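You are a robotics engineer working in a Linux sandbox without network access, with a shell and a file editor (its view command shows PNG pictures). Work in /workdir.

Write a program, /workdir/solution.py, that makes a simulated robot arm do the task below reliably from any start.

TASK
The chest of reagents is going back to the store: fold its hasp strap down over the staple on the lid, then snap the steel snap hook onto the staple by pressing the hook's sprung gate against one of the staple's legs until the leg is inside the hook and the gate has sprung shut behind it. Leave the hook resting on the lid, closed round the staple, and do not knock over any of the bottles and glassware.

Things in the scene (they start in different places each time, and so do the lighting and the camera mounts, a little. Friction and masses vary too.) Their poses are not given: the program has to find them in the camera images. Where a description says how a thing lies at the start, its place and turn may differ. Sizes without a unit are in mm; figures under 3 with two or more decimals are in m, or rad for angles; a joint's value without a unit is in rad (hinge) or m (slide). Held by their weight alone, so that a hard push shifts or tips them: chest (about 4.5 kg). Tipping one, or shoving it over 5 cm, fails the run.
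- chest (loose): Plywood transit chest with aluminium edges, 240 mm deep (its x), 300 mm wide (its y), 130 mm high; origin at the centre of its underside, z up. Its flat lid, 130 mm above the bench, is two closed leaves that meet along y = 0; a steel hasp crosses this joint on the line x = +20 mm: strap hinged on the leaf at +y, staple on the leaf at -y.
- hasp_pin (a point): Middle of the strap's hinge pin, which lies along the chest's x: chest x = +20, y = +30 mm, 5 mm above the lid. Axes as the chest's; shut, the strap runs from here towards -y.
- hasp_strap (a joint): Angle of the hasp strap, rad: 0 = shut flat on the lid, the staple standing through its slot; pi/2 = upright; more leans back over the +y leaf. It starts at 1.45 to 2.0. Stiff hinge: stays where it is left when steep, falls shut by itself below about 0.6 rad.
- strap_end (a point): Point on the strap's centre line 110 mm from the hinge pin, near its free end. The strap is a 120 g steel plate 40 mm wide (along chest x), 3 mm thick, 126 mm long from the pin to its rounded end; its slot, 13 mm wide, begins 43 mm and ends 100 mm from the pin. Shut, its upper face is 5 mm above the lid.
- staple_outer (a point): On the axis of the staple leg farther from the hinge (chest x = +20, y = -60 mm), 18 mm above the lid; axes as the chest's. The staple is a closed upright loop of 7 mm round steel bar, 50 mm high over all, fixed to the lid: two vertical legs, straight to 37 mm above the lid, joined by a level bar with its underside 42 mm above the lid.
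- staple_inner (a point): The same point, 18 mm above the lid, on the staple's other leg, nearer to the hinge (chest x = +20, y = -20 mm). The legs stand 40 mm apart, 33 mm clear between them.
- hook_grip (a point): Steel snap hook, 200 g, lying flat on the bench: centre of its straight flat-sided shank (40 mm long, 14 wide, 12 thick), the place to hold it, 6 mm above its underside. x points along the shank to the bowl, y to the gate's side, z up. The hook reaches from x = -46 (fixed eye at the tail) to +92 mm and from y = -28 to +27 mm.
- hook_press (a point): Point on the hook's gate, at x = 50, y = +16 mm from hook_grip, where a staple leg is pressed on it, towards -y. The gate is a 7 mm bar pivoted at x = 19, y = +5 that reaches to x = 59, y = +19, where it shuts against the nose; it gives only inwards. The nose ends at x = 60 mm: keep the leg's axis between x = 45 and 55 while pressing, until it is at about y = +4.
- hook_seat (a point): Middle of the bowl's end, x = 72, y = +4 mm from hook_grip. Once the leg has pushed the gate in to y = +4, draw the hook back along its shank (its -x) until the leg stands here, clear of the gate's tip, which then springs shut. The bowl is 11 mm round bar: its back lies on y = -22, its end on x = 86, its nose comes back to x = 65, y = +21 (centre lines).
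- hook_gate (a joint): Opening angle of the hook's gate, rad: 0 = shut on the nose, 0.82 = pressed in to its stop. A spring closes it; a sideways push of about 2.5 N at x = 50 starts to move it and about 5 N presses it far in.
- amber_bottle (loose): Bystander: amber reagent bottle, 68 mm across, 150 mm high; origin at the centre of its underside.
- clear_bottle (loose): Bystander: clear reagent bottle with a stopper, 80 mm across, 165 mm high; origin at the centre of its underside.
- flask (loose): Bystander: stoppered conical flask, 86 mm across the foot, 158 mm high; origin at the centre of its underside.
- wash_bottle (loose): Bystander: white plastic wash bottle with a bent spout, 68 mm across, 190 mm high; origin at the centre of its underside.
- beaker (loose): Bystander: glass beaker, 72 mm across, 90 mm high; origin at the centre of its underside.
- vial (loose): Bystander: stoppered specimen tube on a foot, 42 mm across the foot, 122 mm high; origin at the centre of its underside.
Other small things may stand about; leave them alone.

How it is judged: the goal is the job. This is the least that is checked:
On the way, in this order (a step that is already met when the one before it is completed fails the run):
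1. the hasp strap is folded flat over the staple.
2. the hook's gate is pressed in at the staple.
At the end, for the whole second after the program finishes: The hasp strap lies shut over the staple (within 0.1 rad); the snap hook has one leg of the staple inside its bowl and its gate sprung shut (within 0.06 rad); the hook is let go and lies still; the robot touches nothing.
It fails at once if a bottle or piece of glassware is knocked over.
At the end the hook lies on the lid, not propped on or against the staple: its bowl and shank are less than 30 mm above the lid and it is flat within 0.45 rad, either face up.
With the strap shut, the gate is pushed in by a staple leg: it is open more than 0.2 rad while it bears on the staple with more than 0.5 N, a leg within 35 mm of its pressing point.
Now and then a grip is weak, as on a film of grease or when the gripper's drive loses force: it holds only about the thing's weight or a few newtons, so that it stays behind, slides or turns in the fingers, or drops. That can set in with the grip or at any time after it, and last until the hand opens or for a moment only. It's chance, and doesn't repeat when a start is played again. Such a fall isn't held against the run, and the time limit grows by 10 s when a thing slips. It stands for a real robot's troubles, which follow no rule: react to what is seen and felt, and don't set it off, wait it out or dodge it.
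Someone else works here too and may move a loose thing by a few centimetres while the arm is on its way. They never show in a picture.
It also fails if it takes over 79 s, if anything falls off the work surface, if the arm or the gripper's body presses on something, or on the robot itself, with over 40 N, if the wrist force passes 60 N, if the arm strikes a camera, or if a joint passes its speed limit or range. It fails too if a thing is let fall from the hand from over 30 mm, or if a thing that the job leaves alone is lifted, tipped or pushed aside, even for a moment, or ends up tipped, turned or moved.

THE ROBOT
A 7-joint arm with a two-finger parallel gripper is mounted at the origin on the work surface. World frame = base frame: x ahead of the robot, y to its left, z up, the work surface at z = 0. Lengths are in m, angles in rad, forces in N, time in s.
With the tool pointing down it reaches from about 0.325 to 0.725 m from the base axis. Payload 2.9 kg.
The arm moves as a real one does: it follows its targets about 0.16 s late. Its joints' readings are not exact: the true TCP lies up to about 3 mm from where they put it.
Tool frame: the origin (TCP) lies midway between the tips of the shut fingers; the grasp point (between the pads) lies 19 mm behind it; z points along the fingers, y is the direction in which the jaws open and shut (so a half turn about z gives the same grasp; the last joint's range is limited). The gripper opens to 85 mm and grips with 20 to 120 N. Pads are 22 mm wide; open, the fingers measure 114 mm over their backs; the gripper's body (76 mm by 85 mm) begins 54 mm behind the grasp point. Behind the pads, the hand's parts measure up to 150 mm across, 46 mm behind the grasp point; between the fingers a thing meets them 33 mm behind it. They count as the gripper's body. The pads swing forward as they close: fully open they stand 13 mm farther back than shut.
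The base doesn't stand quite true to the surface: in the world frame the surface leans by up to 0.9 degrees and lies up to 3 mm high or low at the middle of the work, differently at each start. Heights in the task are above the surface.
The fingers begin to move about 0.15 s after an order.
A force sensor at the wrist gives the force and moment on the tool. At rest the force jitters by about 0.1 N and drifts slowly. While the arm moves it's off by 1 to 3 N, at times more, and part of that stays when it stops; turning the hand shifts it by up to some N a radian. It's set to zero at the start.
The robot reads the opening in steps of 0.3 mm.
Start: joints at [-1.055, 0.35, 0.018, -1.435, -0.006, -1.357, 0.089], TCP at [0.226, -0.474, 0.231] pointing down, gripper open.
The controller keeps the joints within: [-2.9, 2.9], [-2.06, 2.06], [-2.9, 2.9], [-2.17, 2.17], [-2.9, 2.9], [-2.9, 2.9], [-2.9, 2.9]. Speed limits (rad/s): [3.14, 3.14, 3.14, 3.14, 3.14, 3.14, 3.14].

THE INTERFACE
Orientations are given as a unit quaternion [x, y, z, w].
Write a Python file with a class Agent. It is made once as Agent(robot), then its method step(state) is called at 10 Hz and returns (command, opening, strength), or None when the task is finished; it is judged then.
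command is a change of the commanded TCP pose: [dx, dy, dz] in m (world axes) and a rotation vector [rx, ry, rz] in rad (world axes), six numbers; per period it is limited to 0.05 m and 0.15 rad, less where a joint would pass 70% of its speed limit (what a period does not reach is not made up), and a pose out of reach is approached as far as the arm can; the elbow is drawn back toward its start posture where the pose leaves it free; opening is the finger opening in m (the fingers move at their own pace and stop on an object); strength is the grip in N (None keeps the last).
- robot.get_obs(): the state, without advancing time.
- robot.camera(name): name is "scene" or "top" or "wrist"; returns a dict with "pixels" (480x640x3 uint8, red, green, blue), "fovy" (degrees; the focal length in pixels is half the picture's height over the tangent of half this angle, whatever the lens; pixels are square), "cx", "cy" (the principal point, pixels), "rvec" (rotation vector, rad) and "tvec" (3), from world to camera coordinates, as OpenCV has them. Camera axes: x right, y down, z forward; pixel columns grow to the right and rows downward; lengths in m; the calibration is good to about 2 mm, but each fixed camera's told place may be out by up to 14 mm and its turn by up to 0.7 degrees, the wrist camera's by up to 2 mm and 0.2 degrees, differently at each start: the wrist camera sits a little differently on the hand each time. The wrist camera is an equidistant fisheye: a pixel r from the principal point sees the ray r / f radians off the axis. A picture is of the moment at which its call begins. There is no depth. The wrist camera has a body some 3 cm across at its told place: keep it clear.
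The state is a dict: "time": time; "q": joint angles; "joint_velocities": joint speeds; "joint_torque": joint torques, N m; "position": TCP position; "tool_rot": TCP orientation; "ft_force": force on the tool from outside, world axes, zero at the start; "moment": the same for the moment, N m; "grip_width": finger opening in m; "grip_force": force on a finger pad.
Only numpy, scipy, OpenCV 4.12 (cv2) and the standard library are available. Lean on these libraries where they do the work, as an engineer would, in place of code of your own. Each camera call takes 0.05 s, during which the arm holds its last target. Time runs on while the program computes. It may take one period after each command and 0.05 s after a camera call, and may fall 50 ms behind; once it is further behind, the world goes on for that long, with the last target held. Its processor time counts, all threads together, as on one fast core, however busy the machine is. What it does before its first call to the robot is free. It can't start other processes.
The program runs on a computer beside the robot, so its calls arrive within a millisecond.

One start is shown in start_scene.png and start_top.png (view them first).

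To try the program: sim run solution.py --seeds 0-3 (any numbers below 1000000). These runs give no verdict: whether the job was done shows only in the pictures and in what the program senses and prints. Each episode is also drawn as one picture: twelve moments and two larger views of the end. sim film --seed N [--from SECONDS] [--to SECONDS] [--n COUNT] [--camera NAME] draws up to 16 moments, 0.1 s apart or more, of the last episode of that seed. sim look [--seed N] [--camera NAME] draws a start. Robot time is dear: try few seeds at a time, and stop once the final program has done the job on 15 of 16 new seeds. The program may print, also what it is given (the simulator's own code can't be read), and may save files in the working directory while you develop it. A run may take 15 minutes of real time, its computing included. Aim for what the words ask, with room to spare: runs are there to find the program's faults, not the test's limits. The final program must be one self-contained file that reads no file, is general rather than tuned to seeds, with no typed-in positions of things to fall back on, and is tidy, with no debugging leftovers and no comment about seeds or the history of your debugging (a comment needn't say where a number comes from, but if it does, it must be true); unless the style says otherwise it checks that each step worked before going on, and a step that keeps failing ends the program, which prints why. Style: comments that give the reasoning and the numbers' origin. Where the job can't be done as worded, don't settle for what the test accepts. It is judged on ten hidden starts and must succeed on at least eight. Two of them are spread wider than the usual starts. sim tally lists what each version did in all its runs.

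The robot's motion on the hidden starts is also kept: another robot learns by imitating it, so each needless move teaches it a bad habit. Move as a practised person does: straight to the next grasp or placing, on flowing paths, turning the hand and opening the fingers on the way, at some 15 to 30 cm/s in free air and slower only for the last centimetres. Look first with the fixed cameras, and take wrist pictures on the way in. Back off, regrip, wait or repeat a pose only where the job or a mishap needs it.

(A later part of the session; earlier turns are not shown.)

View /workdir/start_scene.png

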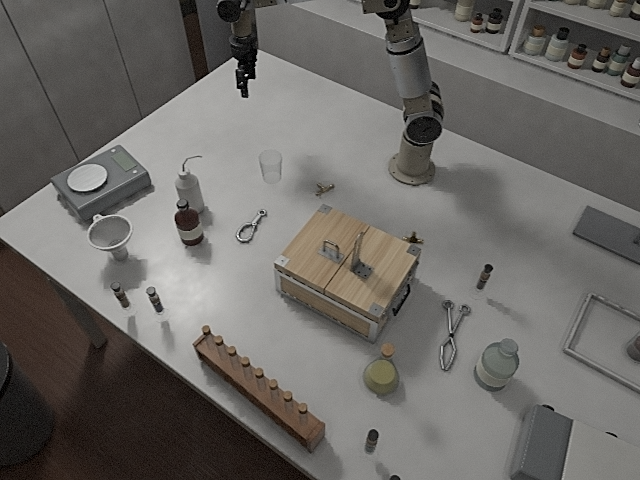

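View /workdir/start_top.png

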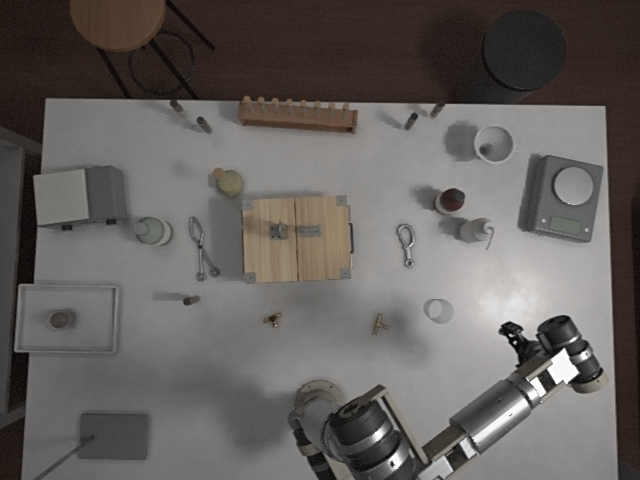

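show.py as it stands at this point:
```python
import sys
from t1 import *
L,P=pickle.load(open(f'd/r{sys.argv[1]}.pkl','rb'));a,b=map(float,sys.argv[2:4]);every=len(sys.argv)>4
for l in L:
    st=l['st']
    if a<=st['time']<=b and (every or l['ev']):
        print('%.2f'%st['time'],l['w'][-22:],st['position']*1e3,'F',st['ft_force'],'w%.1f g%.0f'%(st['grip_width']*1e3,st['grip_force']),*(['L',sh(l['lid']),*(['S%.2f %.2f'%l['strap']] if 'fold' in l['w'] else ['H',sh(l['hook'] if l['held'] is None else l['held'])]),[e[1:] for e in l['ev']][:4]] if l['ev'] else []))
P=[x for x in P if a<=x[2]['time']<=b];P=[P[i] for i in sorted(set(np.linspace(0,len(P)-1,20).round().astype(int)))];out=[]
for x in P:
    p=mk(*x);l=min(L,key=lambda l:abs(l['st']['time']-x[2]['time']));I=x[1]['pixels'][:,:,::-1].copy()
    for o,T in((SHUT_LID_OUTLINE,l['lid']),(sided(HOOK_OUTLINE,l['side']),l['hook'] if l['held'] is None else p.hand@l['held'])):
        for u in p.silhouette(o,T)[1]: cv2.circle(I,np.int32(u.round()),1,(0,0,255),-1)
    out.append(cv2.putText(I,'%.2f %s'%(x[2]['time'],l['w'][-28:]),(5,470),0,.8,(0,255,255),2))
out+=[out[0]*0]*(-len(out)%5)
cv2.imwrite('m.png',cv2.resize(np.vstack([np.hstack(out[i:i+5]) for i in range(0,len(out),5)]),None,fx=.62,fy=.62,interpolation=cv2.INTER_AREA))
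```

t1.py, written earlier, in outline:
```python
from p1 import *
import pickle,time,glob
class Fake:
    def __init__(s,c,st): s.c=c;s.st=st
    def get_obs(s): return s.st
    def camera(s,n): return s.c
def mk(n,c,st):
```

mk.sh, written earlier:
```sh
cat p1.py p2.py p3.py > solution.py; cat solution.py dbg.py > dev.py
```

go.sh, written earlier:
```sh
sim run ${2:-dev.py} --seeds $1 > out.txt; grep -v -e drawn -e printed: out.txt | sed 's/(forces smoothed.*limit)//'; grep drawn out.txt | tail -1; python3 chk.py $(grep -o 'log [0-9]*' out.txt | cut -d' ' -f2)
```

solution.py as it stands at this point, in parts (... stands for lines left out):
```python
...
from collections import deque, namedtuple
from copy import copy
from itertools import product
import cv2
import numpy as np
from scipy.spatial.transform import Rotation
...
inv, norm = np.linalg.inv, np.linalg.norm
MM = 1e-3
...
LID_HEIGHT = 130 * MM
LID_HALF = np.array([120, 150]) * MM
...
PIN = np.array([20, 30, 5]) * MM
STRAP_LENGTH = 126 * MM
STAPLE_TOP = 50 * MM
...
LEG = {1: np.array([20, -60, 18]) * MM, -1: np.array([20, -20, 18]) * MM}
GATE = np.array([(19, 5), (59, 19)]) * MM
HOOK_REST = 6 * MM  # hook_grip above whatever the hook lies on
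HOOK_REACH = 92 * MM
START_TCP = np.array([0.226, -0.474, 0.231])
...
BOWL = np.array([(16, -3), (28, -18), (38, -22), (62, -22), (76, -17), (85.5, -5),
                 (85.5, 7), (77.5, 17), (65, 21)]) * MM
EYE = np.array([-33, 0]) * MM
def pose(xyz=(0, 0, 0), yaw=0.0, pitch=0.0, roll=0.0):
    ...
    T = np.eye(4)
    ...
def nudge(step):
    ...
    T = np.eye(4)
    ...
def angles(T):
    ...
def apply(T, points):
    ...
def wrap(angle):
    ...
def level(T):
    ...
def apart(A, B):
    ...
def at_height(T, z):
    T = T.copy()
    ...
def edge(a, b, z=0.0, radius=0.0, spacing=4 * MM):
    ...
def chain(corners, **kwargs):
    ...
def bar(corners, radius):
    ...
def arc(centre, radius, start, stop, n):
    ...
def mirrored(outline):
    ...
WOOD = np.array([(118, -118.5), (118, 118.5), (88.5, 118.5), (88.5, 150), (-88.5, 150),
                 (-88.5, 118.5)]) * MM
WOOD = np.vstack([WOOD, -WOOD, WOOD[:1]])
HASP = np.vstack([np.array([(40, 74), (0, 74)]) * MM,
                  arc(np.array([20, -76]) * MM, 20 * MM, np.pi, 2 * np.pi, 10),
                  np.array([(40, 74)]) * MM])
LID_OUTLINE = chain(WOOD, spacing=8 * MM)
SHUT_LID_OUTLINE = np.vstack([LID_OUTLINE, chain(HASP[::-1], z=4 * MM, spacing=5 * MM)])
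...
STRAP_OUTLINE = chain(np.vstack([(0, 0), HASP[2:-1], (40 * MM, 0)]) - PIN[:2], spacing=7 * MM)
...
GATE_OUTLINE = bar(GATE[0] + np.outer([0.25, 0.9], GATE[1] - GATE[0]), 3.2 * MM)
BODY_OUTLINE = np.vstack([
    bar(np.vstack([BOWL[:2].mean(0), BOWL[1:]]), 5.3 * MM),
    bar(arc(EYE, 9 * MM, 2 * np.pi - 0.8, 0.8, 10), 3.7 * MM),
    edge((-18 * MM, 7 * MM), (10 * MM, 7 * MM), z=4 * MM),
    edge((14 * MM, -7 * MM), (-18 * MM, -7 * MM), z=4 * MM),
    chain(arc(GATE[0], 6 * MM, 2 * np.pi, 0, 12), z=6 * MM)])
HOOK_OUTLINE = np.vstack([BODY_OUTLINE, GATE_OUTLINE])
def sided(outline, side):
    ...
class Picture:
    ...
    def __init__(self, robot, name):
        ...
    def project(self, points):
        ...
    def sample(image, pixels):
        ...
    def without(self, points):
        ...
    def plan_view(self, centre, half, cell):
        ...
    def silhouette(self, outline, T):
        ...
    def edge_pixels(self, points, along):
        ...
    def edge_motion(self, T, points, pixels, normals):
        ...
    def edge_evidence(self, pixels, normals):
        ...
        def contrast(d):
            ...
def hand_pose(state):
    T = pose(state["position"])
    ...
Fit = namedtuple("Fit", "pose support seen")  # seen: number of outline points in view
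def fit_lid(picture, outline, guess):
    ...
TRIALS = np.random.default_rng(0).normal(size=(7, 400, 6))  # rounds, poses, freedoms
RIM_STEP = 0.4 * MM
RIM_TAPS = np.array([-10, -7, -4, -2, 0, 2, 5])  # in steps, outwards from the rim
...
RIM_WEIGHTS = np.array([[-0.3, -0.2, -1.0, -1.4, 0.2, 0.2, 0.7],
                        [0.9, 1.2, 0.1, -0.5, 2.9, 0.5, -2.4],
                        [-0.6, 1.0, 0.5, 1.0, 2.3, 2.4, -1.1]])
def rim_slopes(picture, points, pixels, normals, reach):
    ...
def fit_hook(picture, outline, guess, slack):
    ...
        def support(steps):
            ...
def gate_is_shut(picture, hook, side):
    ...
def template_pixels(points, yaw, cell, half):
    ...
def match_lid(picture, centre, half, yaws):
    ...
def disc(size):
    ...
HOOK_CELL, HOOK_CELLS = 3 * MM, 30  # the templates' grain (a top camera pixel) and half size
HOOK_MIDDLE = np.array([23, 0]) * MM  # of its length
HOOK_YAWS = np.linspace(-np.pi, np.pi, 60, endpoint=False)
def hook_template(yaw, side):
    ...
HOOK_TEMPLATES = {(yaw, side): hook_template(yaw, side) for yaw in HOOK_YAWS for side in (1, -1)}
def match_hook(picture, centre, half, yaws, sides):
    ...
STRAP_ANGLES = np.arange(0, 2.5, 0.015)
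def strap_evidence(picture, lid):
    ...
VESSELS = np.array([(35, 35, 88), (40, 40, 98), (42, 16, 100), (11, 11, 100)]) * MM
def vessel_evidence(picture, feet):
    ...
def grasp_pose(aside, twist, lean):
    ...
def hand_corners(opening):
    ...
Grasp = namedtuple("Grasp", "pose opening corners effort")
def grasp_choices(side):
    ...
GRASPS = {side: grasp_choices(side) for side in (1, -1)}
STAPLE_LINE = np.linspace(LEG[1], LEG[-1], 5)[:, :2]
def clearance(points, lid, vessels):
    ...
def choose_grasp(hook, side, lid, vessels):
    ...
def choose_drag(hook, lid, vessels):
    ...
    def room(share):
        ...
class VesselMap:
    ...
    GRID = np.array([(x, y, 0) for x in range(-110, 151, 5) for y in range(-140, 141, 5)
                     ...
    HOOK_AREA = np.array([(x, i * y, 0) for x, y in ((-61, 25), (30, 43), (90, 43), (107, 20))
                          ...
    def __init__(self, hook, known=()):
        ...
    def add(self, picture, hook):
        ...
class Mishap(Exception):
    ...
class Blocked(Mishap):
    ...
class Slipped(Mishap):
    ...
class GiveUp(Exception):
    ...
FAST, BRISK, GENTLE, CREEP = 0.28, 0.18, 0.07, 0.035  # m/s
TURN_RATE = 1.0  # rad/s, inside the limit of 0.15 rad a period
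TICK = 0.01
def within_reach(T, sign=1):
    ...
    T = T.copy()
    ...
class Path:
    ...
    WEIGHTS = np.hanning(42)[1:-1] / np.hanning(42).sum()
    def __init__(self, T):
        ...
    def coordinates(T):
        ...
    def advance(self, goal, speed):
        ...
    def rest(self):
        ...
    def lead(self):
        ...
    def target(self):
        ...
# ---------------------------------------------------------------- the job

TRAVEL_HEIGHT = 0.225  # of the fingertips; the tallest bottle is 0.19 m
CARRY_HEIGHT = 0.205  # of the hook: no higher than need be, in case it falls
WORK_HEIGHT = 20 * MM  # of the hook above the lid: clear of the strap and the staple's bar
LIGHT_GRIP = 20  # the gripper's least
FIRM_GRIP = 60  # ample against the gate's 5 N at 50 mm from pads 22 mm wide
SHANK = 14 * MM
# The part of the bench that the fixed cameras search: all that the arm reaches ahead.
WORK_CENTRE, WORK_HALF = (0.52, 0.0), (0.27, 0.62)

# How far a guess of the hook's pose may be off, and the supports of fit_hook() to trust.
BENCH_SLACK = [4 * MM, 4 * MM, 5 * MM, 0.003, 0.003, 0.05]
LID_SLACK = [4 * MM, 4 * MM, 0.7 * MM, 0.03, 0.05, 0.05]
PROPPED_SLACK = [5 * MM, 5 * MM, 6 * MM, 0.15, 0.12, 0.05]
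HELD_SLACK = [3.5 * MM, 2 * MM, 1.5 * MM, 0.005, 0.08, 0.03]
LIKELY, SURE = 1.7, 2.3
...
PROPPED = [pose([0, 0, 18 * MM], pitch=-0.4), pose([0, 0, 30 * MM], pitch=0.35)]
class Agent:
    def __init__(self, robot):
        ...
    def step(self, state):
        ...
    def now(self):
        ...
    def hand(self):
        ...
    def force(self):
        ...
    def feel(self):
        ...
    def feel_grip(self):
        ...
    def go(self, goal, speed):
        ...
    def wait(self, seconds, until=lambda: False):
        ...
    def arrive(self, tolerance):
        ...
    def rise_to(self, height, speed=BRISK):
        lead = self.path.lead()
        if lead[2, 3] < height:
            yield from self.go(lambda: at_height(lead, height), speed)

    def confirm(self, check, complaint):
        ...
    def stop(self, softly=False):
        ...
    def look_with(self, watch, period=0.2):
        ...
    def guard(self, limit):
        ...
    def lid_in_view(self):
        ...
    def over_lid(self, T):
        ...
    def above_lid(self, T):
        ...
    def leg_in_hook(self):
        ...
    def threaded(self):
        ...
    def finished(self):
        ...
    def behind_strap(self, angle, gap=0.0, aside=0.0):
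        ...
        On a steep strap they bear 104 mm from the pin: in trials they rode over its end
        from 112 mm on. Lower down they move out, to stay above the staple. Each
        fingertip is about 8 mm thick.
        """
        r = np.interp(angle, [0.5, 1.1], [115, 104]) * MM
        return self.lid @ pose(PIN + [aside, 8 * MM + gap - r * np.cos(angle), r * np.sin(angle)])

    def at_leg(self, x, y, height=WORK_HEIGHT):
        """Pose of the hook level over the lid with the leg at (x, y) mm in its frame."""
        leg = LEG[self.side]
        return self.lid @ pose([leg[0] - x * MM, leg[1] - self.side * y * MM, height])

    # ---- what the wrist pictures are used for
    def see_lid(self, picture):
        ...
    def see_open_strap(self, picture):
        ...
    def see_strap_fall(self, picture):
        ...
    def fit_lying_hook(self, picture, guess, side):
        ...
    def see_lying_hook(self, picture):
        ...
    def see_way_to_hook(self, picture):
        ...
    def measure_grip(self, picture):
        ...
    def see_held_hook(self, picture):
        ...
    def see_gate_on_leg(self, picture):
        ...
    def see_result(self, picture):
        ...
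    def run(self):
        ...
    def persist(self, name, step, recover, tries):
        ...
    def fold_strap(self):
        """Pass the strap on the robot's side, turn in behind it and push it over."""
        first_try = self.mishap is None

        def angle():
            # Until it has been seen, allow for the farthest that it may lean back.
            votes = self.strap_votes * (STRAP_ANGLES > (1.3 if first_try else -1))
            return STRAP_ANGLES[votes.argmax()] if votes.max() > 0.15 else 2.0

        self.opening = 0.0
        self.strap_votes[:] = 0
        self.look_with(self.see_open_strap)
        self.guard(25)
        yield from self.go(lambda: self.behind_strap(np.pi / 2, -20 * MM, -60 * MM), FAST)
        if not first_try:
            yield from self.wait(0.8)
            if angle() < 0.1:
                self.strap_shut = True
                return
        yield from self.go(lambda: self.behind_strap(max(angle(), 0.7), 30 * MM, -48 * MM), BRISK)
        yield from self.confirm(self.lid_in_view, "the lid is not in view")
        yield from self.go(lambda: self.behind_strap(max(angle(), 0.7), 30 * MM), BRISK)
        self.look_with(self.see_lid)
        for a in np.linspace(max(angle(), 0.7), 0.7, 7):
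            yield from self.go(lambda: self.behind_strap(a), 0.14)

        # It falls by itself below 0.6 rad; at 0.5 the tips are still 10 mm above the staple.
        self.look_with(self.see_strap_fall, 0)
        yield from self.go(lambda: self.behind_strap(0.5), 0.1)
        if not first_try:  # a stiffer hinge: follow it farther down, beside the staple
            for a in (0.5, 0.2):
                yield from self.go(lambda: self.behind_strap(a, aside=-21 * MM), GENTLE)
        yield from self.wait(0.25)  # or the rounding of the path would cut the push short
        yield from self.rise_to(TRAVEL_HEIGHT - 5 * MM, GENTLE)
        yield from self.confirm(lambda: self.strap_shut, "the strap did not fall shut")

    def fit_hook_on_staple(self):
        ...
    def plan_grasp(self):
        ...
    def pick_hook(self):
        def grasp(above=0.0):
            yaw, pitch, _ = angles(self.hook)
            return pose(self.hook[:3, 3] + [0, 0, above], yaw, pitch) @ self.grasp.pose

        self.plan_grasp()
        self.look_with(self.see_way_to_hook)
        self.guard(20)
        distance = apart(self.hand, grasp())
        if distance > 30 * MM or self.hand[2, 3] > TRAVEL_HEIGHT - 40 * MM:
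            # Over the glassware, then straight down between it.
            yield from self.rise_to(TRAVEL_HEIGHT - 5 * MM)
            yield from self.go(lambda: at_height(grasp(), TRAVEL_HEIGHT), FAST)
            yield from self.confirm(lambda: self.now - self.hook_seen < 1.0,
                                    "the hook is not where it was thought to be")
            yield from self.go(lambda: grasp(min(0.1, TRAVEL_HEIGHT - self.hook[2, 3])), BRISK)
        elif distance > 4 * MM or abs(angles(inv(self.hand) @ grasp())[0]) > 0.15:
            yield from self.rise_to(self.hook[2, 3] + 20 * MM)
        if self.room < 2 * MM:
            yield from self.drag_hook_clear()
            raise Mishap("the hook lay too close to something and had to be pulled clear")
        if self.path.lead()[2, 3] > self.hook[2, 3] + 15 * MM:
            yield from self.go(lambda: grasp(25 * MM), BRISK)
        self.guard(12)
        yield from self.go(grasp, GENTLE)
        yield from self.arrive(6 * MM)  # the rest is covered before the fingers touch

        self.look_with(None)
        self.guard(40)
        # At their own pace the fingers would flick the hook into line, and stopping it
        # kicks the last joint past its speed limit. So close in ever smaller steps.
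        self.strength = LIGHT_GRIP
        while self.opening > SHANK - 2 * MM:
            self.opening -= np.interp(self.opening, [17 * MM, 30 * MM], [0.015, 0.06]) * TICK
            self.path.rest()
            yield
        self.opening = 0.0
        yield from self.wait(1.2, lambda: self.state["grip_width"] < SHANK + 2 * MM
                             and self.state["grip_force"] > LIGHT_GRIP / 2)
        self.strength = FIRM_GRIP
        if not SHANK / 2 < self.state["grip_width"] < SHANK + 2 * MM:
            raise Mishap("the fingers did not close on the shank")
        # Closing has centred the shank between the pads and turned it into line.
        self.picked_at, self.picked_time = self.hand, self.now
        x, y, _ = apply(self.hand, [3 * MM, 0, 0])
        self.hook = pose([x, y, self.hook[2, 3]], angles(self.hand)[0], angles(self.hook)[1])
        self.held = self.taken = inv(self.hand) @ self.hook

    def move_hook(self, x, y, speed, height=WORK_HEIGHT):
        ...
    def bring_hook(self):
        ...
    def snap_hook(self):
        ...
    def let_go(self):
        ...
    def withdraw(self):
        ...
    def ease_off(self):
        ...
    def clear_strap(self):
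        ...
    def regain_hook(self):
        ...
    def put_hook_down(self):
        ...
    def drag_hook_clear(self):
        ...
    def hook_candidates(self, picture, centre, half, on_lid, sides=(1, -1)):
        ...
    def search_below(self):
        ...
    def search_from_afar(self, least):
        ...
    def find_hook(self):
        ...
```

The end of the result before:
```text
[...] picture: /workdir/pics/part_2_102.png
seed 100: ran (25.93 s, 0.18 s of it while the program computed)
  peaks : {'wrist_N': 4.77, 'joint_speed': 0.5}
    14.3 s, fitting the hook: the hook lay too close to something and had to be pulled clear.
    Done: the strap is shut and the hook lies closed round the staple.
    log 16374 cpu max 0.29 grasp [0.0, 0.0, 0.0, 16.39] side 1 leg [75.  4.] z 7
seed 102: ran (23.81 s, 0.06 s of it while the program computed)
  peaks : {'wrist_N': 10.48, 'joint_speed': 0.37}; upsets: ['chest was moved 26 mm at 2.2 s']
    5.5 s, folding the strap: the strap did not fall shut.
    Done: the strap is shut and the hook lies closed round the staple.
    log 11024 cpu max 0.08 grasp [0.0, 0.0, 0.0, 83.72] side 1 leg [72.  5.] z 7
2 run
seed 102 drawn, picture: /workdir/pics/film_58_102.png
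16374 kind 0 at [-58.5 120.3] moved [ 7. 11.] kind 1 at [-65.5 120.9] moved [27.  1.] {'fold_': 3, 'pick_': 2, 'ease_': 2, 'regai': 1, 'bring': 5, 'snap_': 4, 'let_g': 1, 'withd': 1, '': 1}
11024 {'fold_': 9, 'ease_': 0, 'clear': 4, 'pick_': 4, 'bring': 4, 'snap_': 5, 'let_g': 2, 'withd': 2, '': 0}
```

```bash
cd /workdir && python3 show.py 11024 1 5.6 1; cp m.png m1.png; python3 show.py 16374 4.5 19 | head -20; python3 - <<'E'
from t1 import *
L,P=pickle.load(open('d/r16374.pkl','rb'))
for l in L:
    if l['ev'] and 4.5<l['st']['time']<18: print('%.1f'%l['st']['time'],[(k,(f*1e3).round().tolist(),(apply(inv(l['hook']),f)[:2]*1e3).round().tolist()) for k,f in l['bottles']], choose_grasp(l['hook'],1,l['lid'],l['bottles'])[1],choose_grasp(l['hook'],1,l['lid'],[])[1], (apply(inv(l['lid']),l['hook'][:3,3])*1e3).round(), angles(inv(l['lid'])@l['hook'])[0])
E
```

View /workdir/m1.png

View /workdir/m.png

```text
1.05 persist.fold_strap.go [ 303.3 -315.8  236.6] F [-0.1 -0.4  0.2] w0.0 g0
1.15 persist.fold_strap.go [ 317.1 -288.9  237.1] F [-0.6 -0.1 -0.2] w0.0 g0
1.30 persist.fold_strap.go [ 335.1 -252.1  237.9] F [-0.   0.7 -0.7] w0.0 g0
1.40 persist.fold_strap.go [ 343.5 -230.4  238.3] F [-1.1 -1.2  0.8] w0.0 g0 L [486.3 -34.7 126.7] [2.3 0.5 0.3] S0.00 0.00 [(0.96, 98)]
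1.55 persist.fold_strap.go [ 366.9 -188.4  239. ] F [ 2.6 -0.7 -0.4] w0.0 g0
1.65 persist.fold_strap.go [ 377.6 -165.5  239.4] F [-0.5 -0.8  0.7] w0.0 g0 L [486.4 -33.8 125.2] [2.4 0.  0.6] S1.02 0.25 [(0.97, 100)]
1.80 persist.fold_strap.go [ 394.5 -127.4  239.3] F [-0.7  0.2  0.1] w0.0 g0
1.90 persist.fold_strap.go [ 405.7 -100.4  238.8] F [-0.6 -0.3  0.9] w0.0 g0 L [486.1 -32.2 124.2] [2.1 0.3 0.8] S1.72 0.43 [(0.86, 105)]
2.05 persist.fold_strap.go [424.5 -61.5 238.6] F [ 0.3 -1.4  0.5] w0.0 g0
2.15 persist.fold_strap.go [434.3 -40.8 237.7] F [ 0.7 -0.5  0.2] w0.0 g0 L [484.8 -32.5 123.6] [2.1 0.1 1.1] S1.72 0.70 [(0.97, 112)]
2.30 persist.fold_strap.go [444.7  -7.7 236.7] F [-0.1 -0.8 -0.4] w0.0 g0
2.40 persist.fold_strap.go [449.2  12.8 236.4] F [ 0.3 -0.3 -0.1] w0.0 g0 L [459.4 -24.  123.4] [2.1 0.  1.1] S1.74 0.86 [(0.33, 109), (1.0, 100)]
2.55 persist.fold_strap.go [452.4  34.1 234.4] F [ 0.2  1.  -1.7] w-0.0 g1
2.65 persist.fold_strap.go [459.7  40.1 233.3] F [-7.8 -1.9 -3.8] w-0.0 g4 L [463.5 -22.7 123.3] [0.6 0.2 1. ] S1.74 0.86 [(0.97, 98)]
2.80 persist.fold_strap.go [473.7  46.6 234.9] F [ 0.2 -0.7  0.2] w-0.0 g0
2.90 persist.fold_strap.go [477.   50.  234.4] F [-1.3  3.6 -0.1] w-0.0 g0 L [471.7 -19.9 123. ] [-2.   0.   0.9] S1.74 0.86 [(0.97, 91)]
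3.05 persist.fold_strap.go [480.8  31.2 233.2] F [-1.   0.5  0.8] w0.0 g0
3.15 persist.fold_strap.go [483.5  18.7 232.6] F [0.1 0.  0.6] w0.0 g0 L [472.1 -20.4 123.2] [-1.9  0.   1.1] S1.74 0.86 [(0.98, 92)]
3.30 persist.fold_strap.go [487.3   0.3 230.8] F [-0.1 -0.   0.5] w0.0 g0
3.40 persist.fold_strap.go [489.2 -10.8 227.5] F [ 0.1  1.  -0.1] w0.0 g0 L [472.4 -20.7 123.3] [-1.9  0.1  1.2] S1.74 0.86 [(0.99, 91)]
3.55 persist.fold_strap.go [491.6 -27.7 221.9] F [-0.3  0.4 -0.2] w0.0 g0 L [472.7 -20.7 123.4] [-1.9  0.1  1.2] S1.74 0.86 [(0.93, 91)]
3.70 ersist.fold_strap.wait [494.1 -45.5 215.9] F [-0.1 -0.1  0.9] w0.0 g0 L [473.  -20.5 123.6] [-1.9  0.1  1.1] S1.74 0.86 [(0.9, 91)]
3.85 ersist.fold_strap.wait [492.9 -63.5 204.7] F [ 0.2 -0.4  0.8] w0.0 g0 L [473.4 -19.7 123. ] [-2.1  0.3  0.2] S1.74 0.86 [(0.86, 91)]
4.00 .fold_strap.rise_to.go [491.3 -77.7 193.5] F [ 0.1 -0.4 -0.1] w0.0 g0 L [473.4 -20.2 123.5] [-2.1  0.   0.7] S1.74 0.86 [(0.86, 91)]
4.15 .fold_strap.rise_to.go [490.  -86.9 186.2] F [-0.2 -0.8 -0.1] w0.0 g0 L [473.6 -20.1 123.6] [-2.1  0.1  0.6] S1.74 0.86 [(0.86, 91)]
4.30 .fold_strap.rise_to.go [490.  -87.5 184.6] F [-0.1  0.1  0.1] w0.0 g0 L [473.6 -19.9 123.6] [-2.1  0.1  0.4] S1.74 0.86 [(0.86, 92)]
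4.45 old_strap.confirm.wait [488.9 -83.1 186.3] F [-0.4 -0.7 -0.7] w0.0 g0 L [473.5 -20.1 123.5] [-2.1  0.1  0.6] S1.74 0.86 [(0.85, 91)]
4.60 old_strap.confirm.wait [490.9 -80.  195.1] F [-0.3  0.7 -0.9] w0.0 g0 L [473.4 -20.5 123.7] [-2.   0.2  0.9] S1.74 0.86 [(0.89, 91)]
4.75 old_strap.confirm.wait [491.  -83.2 207. ] F [ 0.2 -0.3 -0.3] w0.0 g0 L [473.5 -20.4 123.6] [-2.   0.1  1. ] S1.74 0.86 [(0.91, 93)]
4.90 old_strap.confirm.wait [491.1 -84.2 215.7] F [0.1 0.1 0.6] w0.0 g0 L [473.5 -20.5 123.9] [-1.9  0.3  1.1] S1.74 0.86 [(0.91, 94)]
5.05 old_strap.confirm.wait [490.9 -84.9 219.1] F [-0.   0.1  0. ] w0.0 g0 L [473.5 -20.6 123.9] [-1.9  0.4  1.1] S1.74 0.86 [(0.92, 95)]
5.20 old_strap.confirm.wait [490.8 -85.1 220. ] F [-0.   0.1 -0.1] w0.0 g0 L [473.5 -20.4 124.1] [-1.9  0.4  1. ] S1.74 0.86 [(0.89, 95)]
5.35 old_strap.confirm.wait [490.8 -85.2 220.5] F [ 0.   0.2 -0. ] w0.0 g0 L [473.6 -20.4 123.9] [-1.9  0.3  1. ] S1.74 0.86 [(0.91, 95)]
5.50 persist.ease_off.wait [490.8 -85.1 221. ] F [-0.   0.3 -0. ] w0.0 g0 L [473.6 -20.4 123.9] [-1.9  0.3  1. ] H [479.1 310.6   6. ] [6. 0. 0.] [(0.89, 95)]
4.55 on_staple.pick_hook.go [449.9 -90.8 189.4] F [ 0.1  0.1 -1. ] w0.0 g0 L [476.7 -29.8 126.3] [-39.2   0.5   0.9] H [ 475.  -275.4    6. ] [24.  0.  0.] [(0.95, 92)]
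4.80 on_staple.pick_hook.go [451.2 -90.1 207.5] F [0.2 0.7 0.9] w5.9 g0 L [477.5 -28.9 127.7] [-39.2   0.4   0.3] H [ 482.2 -259.5    2.7] [25.9  0.  -0. ] [(0.96, 164), (0.87, 117), (2.47, 117)]
5.05 on_staple.pick_hook.go [ 452.7 -101.   218.4] F [-0.8  0.5  0.1] w43.4 g0 L [477.  -29.9 126.9] [-38.7   0.5   0.4] H [ 483.2 -260.2    2.2] [26.2 -0.  -0. ] [(0.97, 152), (2.14, 117), (2.12, 117)]
5.30 on_staple.pick_hook.go [ 457.5 -129.5  221.5] F [-0.3 -0.4  0.3] w63.9 g0 L [477.4 -30.6 127.2] [-38.5   0.7   0.2] H [ 484.5 -260.2    3. ] [25.2  0.  -0. ] [(0.96, 150), (1.75, 117), (1.62, 117)]
5.55 on_staple.pick_hook.go [ 463.5 -162.5  225.3] F [-0.3  0.3  0.4] w63.9 g0 L [477.5 -30.6 128.7] [-38.5   0.9  -0.1] H [ 484.6 -259.1    3.2] [24.6  0.   0. ] [(0.97, 160), (1.84, 117), (1.9, 117)]
5.80 on_staple.pick_hook.go [ 469.9 -194.1  226.5] F [-0.1 -0.1  0.8] w63.9 g0 L [477.8 -31.7 129.5] [-38.6   0.5  -0.3] H [ 484.7 -260.1    3.5] [24.8  0.  -0. ] [(0.92, 159), (1.92, 117), (1.87, 117)]
6.05 on_staple.pick_hook.go [ 475.5 -231.7  227.7] F [-0.  -0.   1.5] w63.9 g0 L [478.1 -31.8 130.2] [-38.4   0.1  -0.3] H [ 485.3 -259.8    4.1] [25.3 -0.  -0. ] [(0.93, 152), (2.6, 103)]
6.30 on_staple.pick_hook.go [ 483.6 -258.5  226.9] F [0.3 0.5 1.2] w57.9 g0 L [478.2 -30.8 128.4] [-38.6   0.7   0.2] H [ 485.  -260.1    4.1] [25.5 -0.  -0. ] [(0.9, 169), (2.89, 97)]
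6.55 on_staple.pick_hook.go [ 484.2 -277.1  207.5] F [ 0.3 -0.2  1.2] w60.0 g0 L [480.6 -30.1 128.7] [-39.    0.2  -0.1] H [ 485.4 -258.7    3.6] [25.1 -0.  -0. ] [(0.94, 127), (2.86, 103)]
15.30 on_staple.pick_hook.go [ 540.7 -306.   229.3] F [ 0.1  0.3 -0.1] w30.0 g0 L [480.6 -30.1 128.7] [-39.    0.2  -0.1] H [ 529.6 -263.5    3. ] [-13.9   0.   -0. ] [(0.64, 117), (2.87, 117), (2.9, 117), (1.82, 117)]
15.63 on_staple.pick_hook.go [ 540.4 -306.5  229.3] F [0.3 0.3 0.3] w30.0 g0 L [480.6 -30.1 128.7] [-39.    0.2  -0.1] H [ 529.1 -263.7    3. ] [-13.7   0.   -0. ] [(2.74, 117)]
15.88 on_staple.pick_hook.go [ 538.3 -307.6  228.8] F [0.6 0.9 0.9] w27.9 g0 L [480.6 -30.1 128.7] [-39.    0.2  -0.1] H [ 529.6 -263.6    2.9] [-14.2   0.   -0. ] [(2.72, 117)]
16.13 on_staple.pick_hook.go [ 534.1 -296.   225. ] F [ 0.1 -0.1  0.4] w27.9 g0 L [480.6 -30.1 128.7] [-39.    0.2  -0.1] H [ 529.3 -262.8    2.4] [-14.4   0.    0. ] [(2.5, 117)]
16.38 on_staple.pick_hook.go [ 529.7 -279.2  223.2] F [-0.1  0.   0.4] w27.9 g0 L [480.6 -30.1 128.7] [-39.    0.2  -0.1] H [ 529.1 -262.8    2.3] [-14.5   0.    0. ] [(2.71, 117)]
16.63 on_staple.pick_hook.go [ 528.9 -264.5  205.8] F [ 0.7  0.8 -0. ] w27.9 g0 L [480.6 -30.1 128.7] [-39.    0.2  -0.1] H [ 528.9 -263.2    1.1] [-14.2   0.   -0. ] [(2.69, 117)]
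16.88 on_staple.pick_hook.go [ 528.8 -262.9  168.9] F [-0.4  0.4  0.2] w27.9 g0 L [480.6 -30.1 128.7] [-39.    0.2  -0.1] H [ 528.5 -263.9    0.7] [-13.7   0.   -0. ] [(2.85, 117)]
17.13 on_staple.pick_hook.go [ 528.4 -263.   124.5] F [-0.2  0.7  1.2] w27.9 g0 L [480.6 -30.1 128.7] [-39.    0.2  -0.1] H [ 528.2 -264.1    0.3] [-14.   0.  -0.] [(2.98, 113)]
17.38 on_staple.pick_hook.go [ 528.2 -263.1   80.7] F [-0.1 -0.7  0.3] w27.9 g0 L [480.6 -30.1 128.7] [-39.    0.2  -0.1] H [ 528.1 -264.2   -0. ] [-14.2   0.    0. ] [(3.25, 97)]
17.63 .pick_hook.arrive.wait [ 527.8 -263.3   39.3] F [ 0.6  0.4 -0.2] w27.9 g0 L [480.6 -30.1 128.7] [-39.    0.2  -0.1] H [ 527.7 -264.3    0.1] [-14.5   0.   -0. ] [(3.12, 89)]
17.88 .pick_hook.arrive.wait [ 526.  -263.5   12.4] F [-0.3  0.4  0. ] w27.9 g0 L [480.6 -30.1 128.7] [-39.    0.2  -0.1] H [ 527.4 -264.6    1.3] [-14.2   0.    0. ] [(3.11, 85)]
Traceback (most recent call last):
  File "<stdin>", line 4, in <module>
NameError: name 'choose_grasp' is not defined
```

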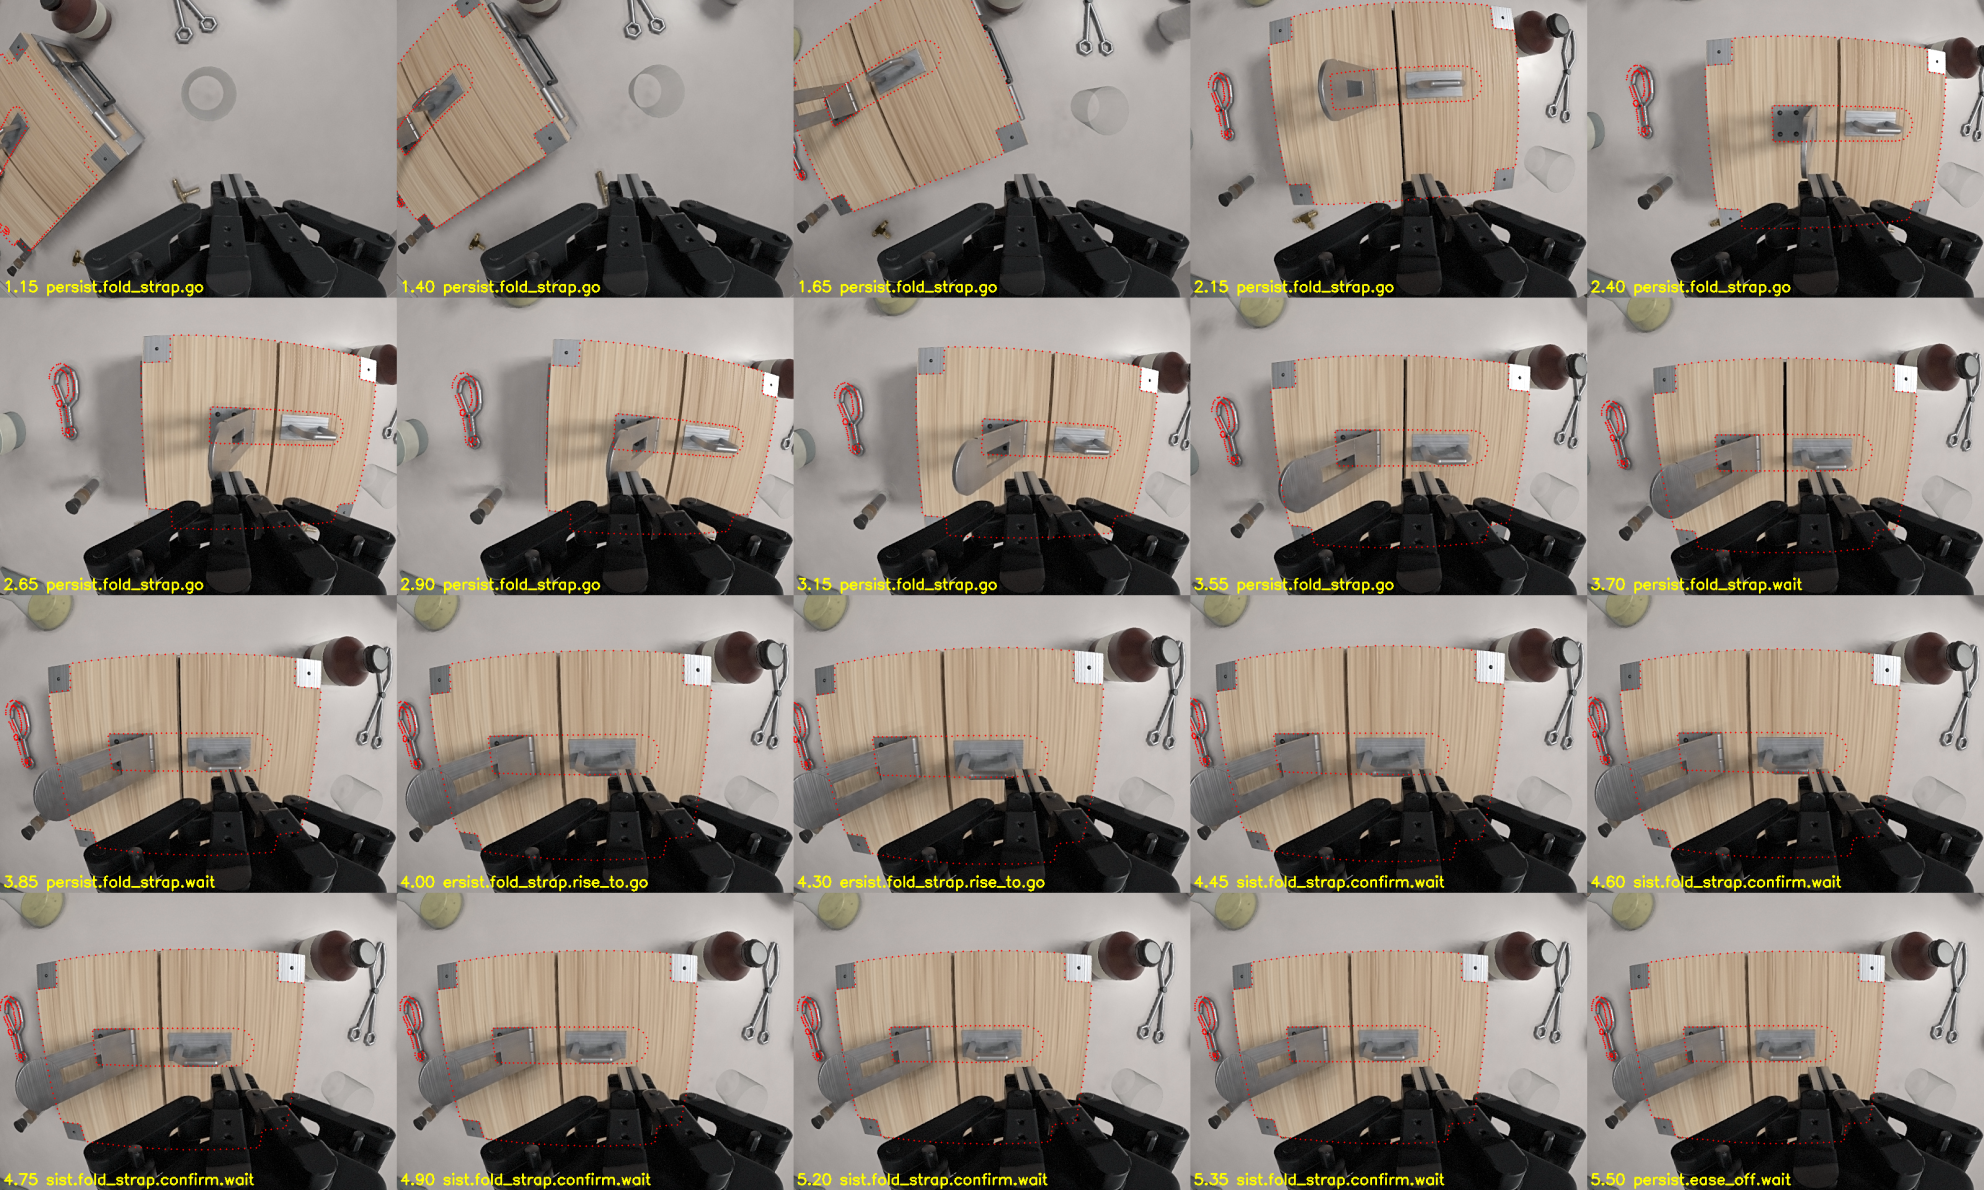

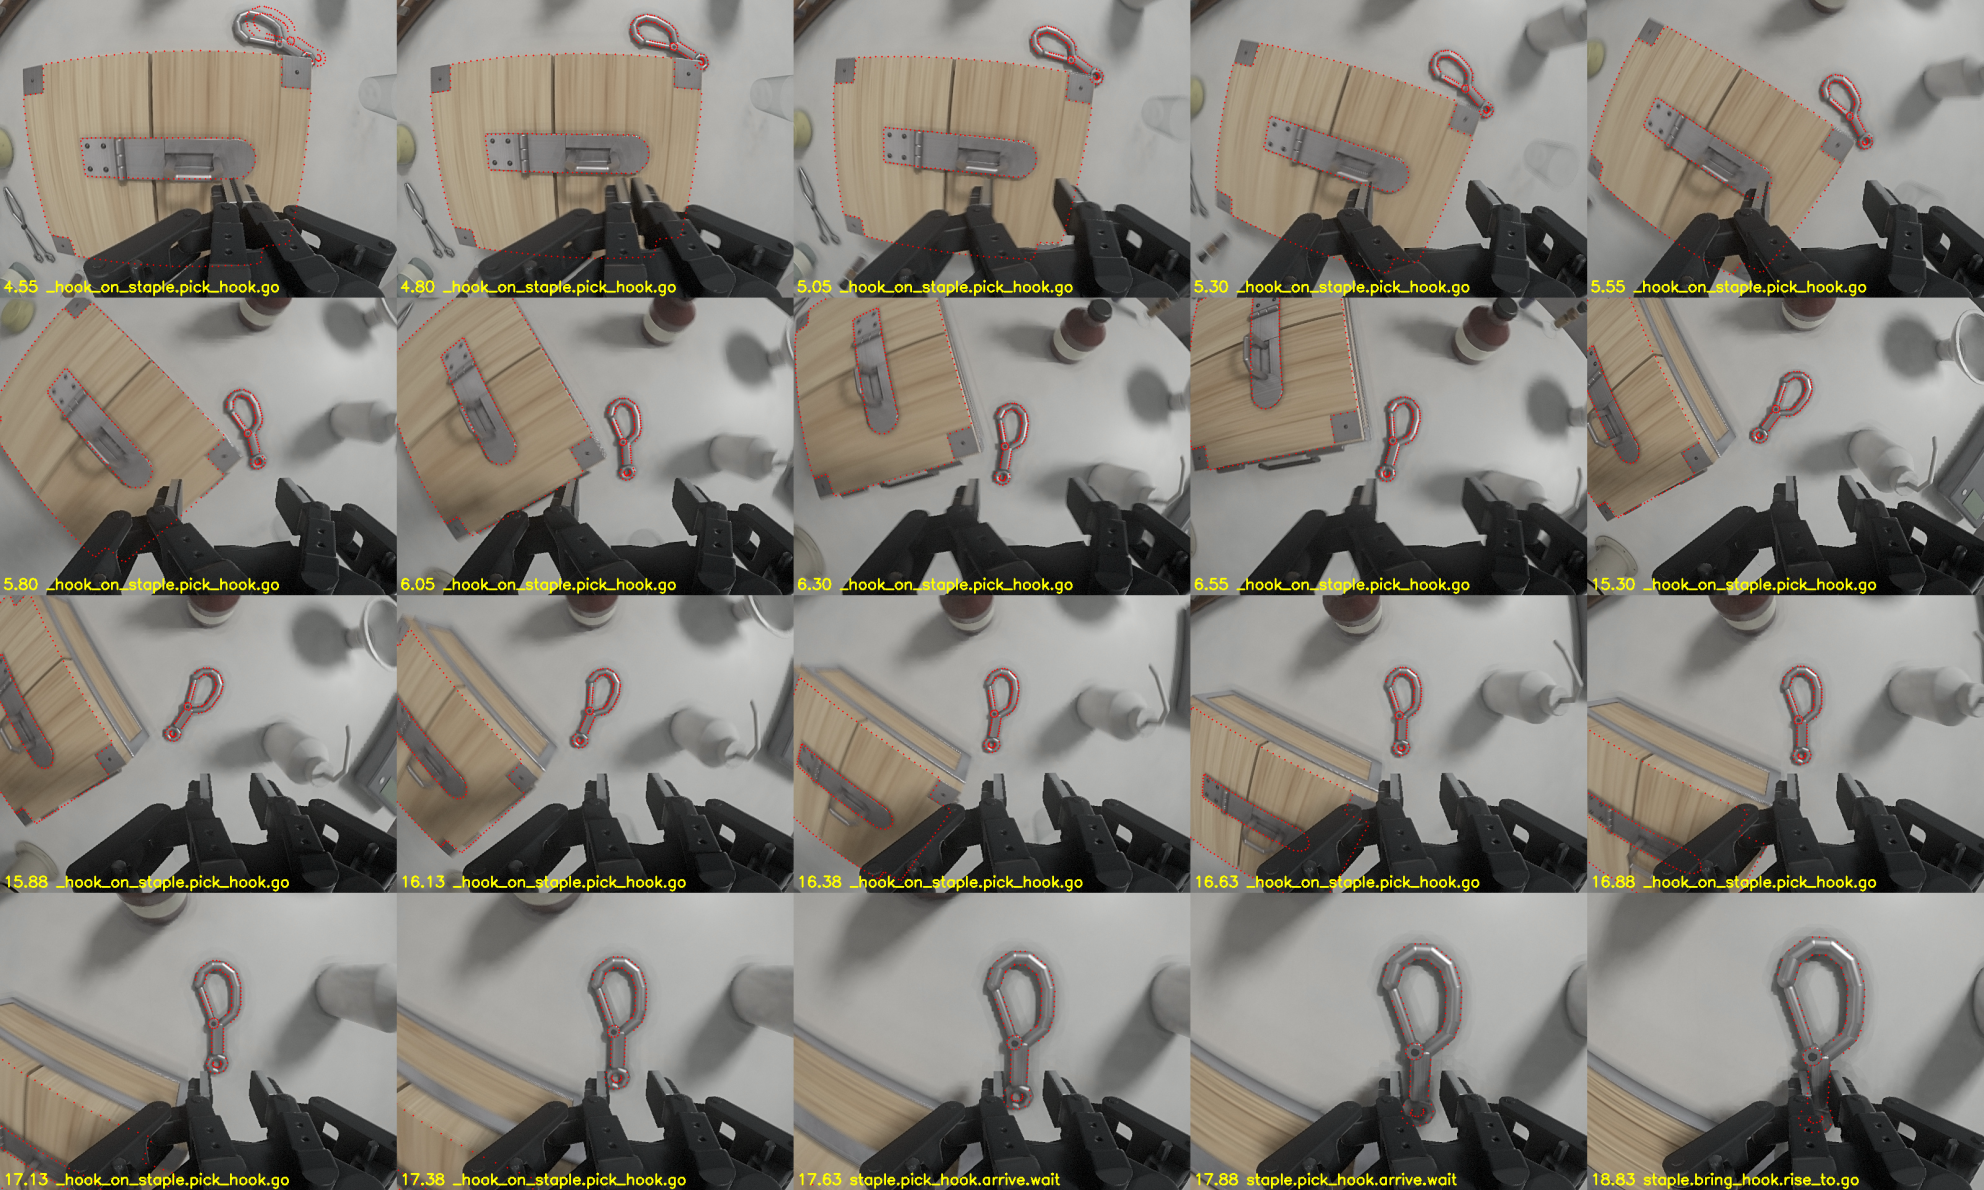

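```bash
cd /workdir && python3 - <<'E'
def rep(f,a,b):
    s=open(f).read(); assert s.count(a)==1,(f,a); open(f,'w').write(s.replace(a,b))
rep('p3.py','''        yield from self.go(lambda: self.behind_strap(np.pi / 2, -20 * MM, -60 * MM), FAST)
''','''        yield from self.go(self.beside_strap, FAST)
''')
rep('p3.py','''30 * MM, -48 * MM), BRISK)''','''33 * MM, -62 * MM), BRISK)''')
rep('p3.py','''max(angle(), 0.7), 30 * MM), BRISK)''','''max(angle(), 0.7), 33 * MM), BRISK)''')
rep('p3.py','''        yield from self.go(
            lambda: at_height(self.behind_strap(np.pi / 2, -20 * MM, -60 * MM), height), BRISK)
''','''        yield from self.go(lambda: at_height(self.beside_strap(), height), BRISK)
''')
rep('p3.py','''    def at_leg(self''','''    def beside_strap(self):
        """Where the fingers pass the strap, on the robot's side.

        Half a strap and half a pad make 31 mm; the rest is in case the chest is moved.
        """
        return self.behind_strap(np.pi / 2, -20 * MM, -75 * MM)

    def at_leg(self''')
rep('p3.py','''            yield from self.go(lambda: grasp(min(0.1, TRAVEL_HEIGHT - self.hook[2, 3])), BRISK)
''','''            if self.room >= LEAST_ROOM:  # the pictures down to here may yet change the plan
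                yield from self.go(lambda: grasp(min(0.1, TRAVEL_HEIGHT - self.hook[2, 3])), BRISK)
''')
rep('p3.py','if self.room < 2 * MM:','if self.room < LEAST_ROOM:')
rep('p3.py','''SHANK = 14 * MM
''','''SHANK = 14 * MM
LEAST_ROOM = 2 * MM  # with less round the hand, the hook is first pulled into the open
''')
E
sh mk.sh; awk 'length>100{print FILENAME": "FNR}' solution.py; sh go.sh 100,102 solution.py
```

```text
seed 100: ran (24.21 s, 0.21 s of it while the program computed)
  peaks : {'wrist_N': 4.87, 'joint_speed': 0.51}
    12.9 s, fitting the hook: the hook lay too close to something and had to be pulled clear.
    Done: the strap is shut and the hook lies closed round the staple.
seed 102: ran (16.75 s)
  peaks : {'wrist_N': 7.91, 'joint_speed': 0.39}; upsets: ['chest was moved 26 mm at 3.2 s']
    Done: the strap is shut and the hook lies closed round the staple.
2 run
seed 102 drawn, picture: /workdir/pics/film_60_102.png
```

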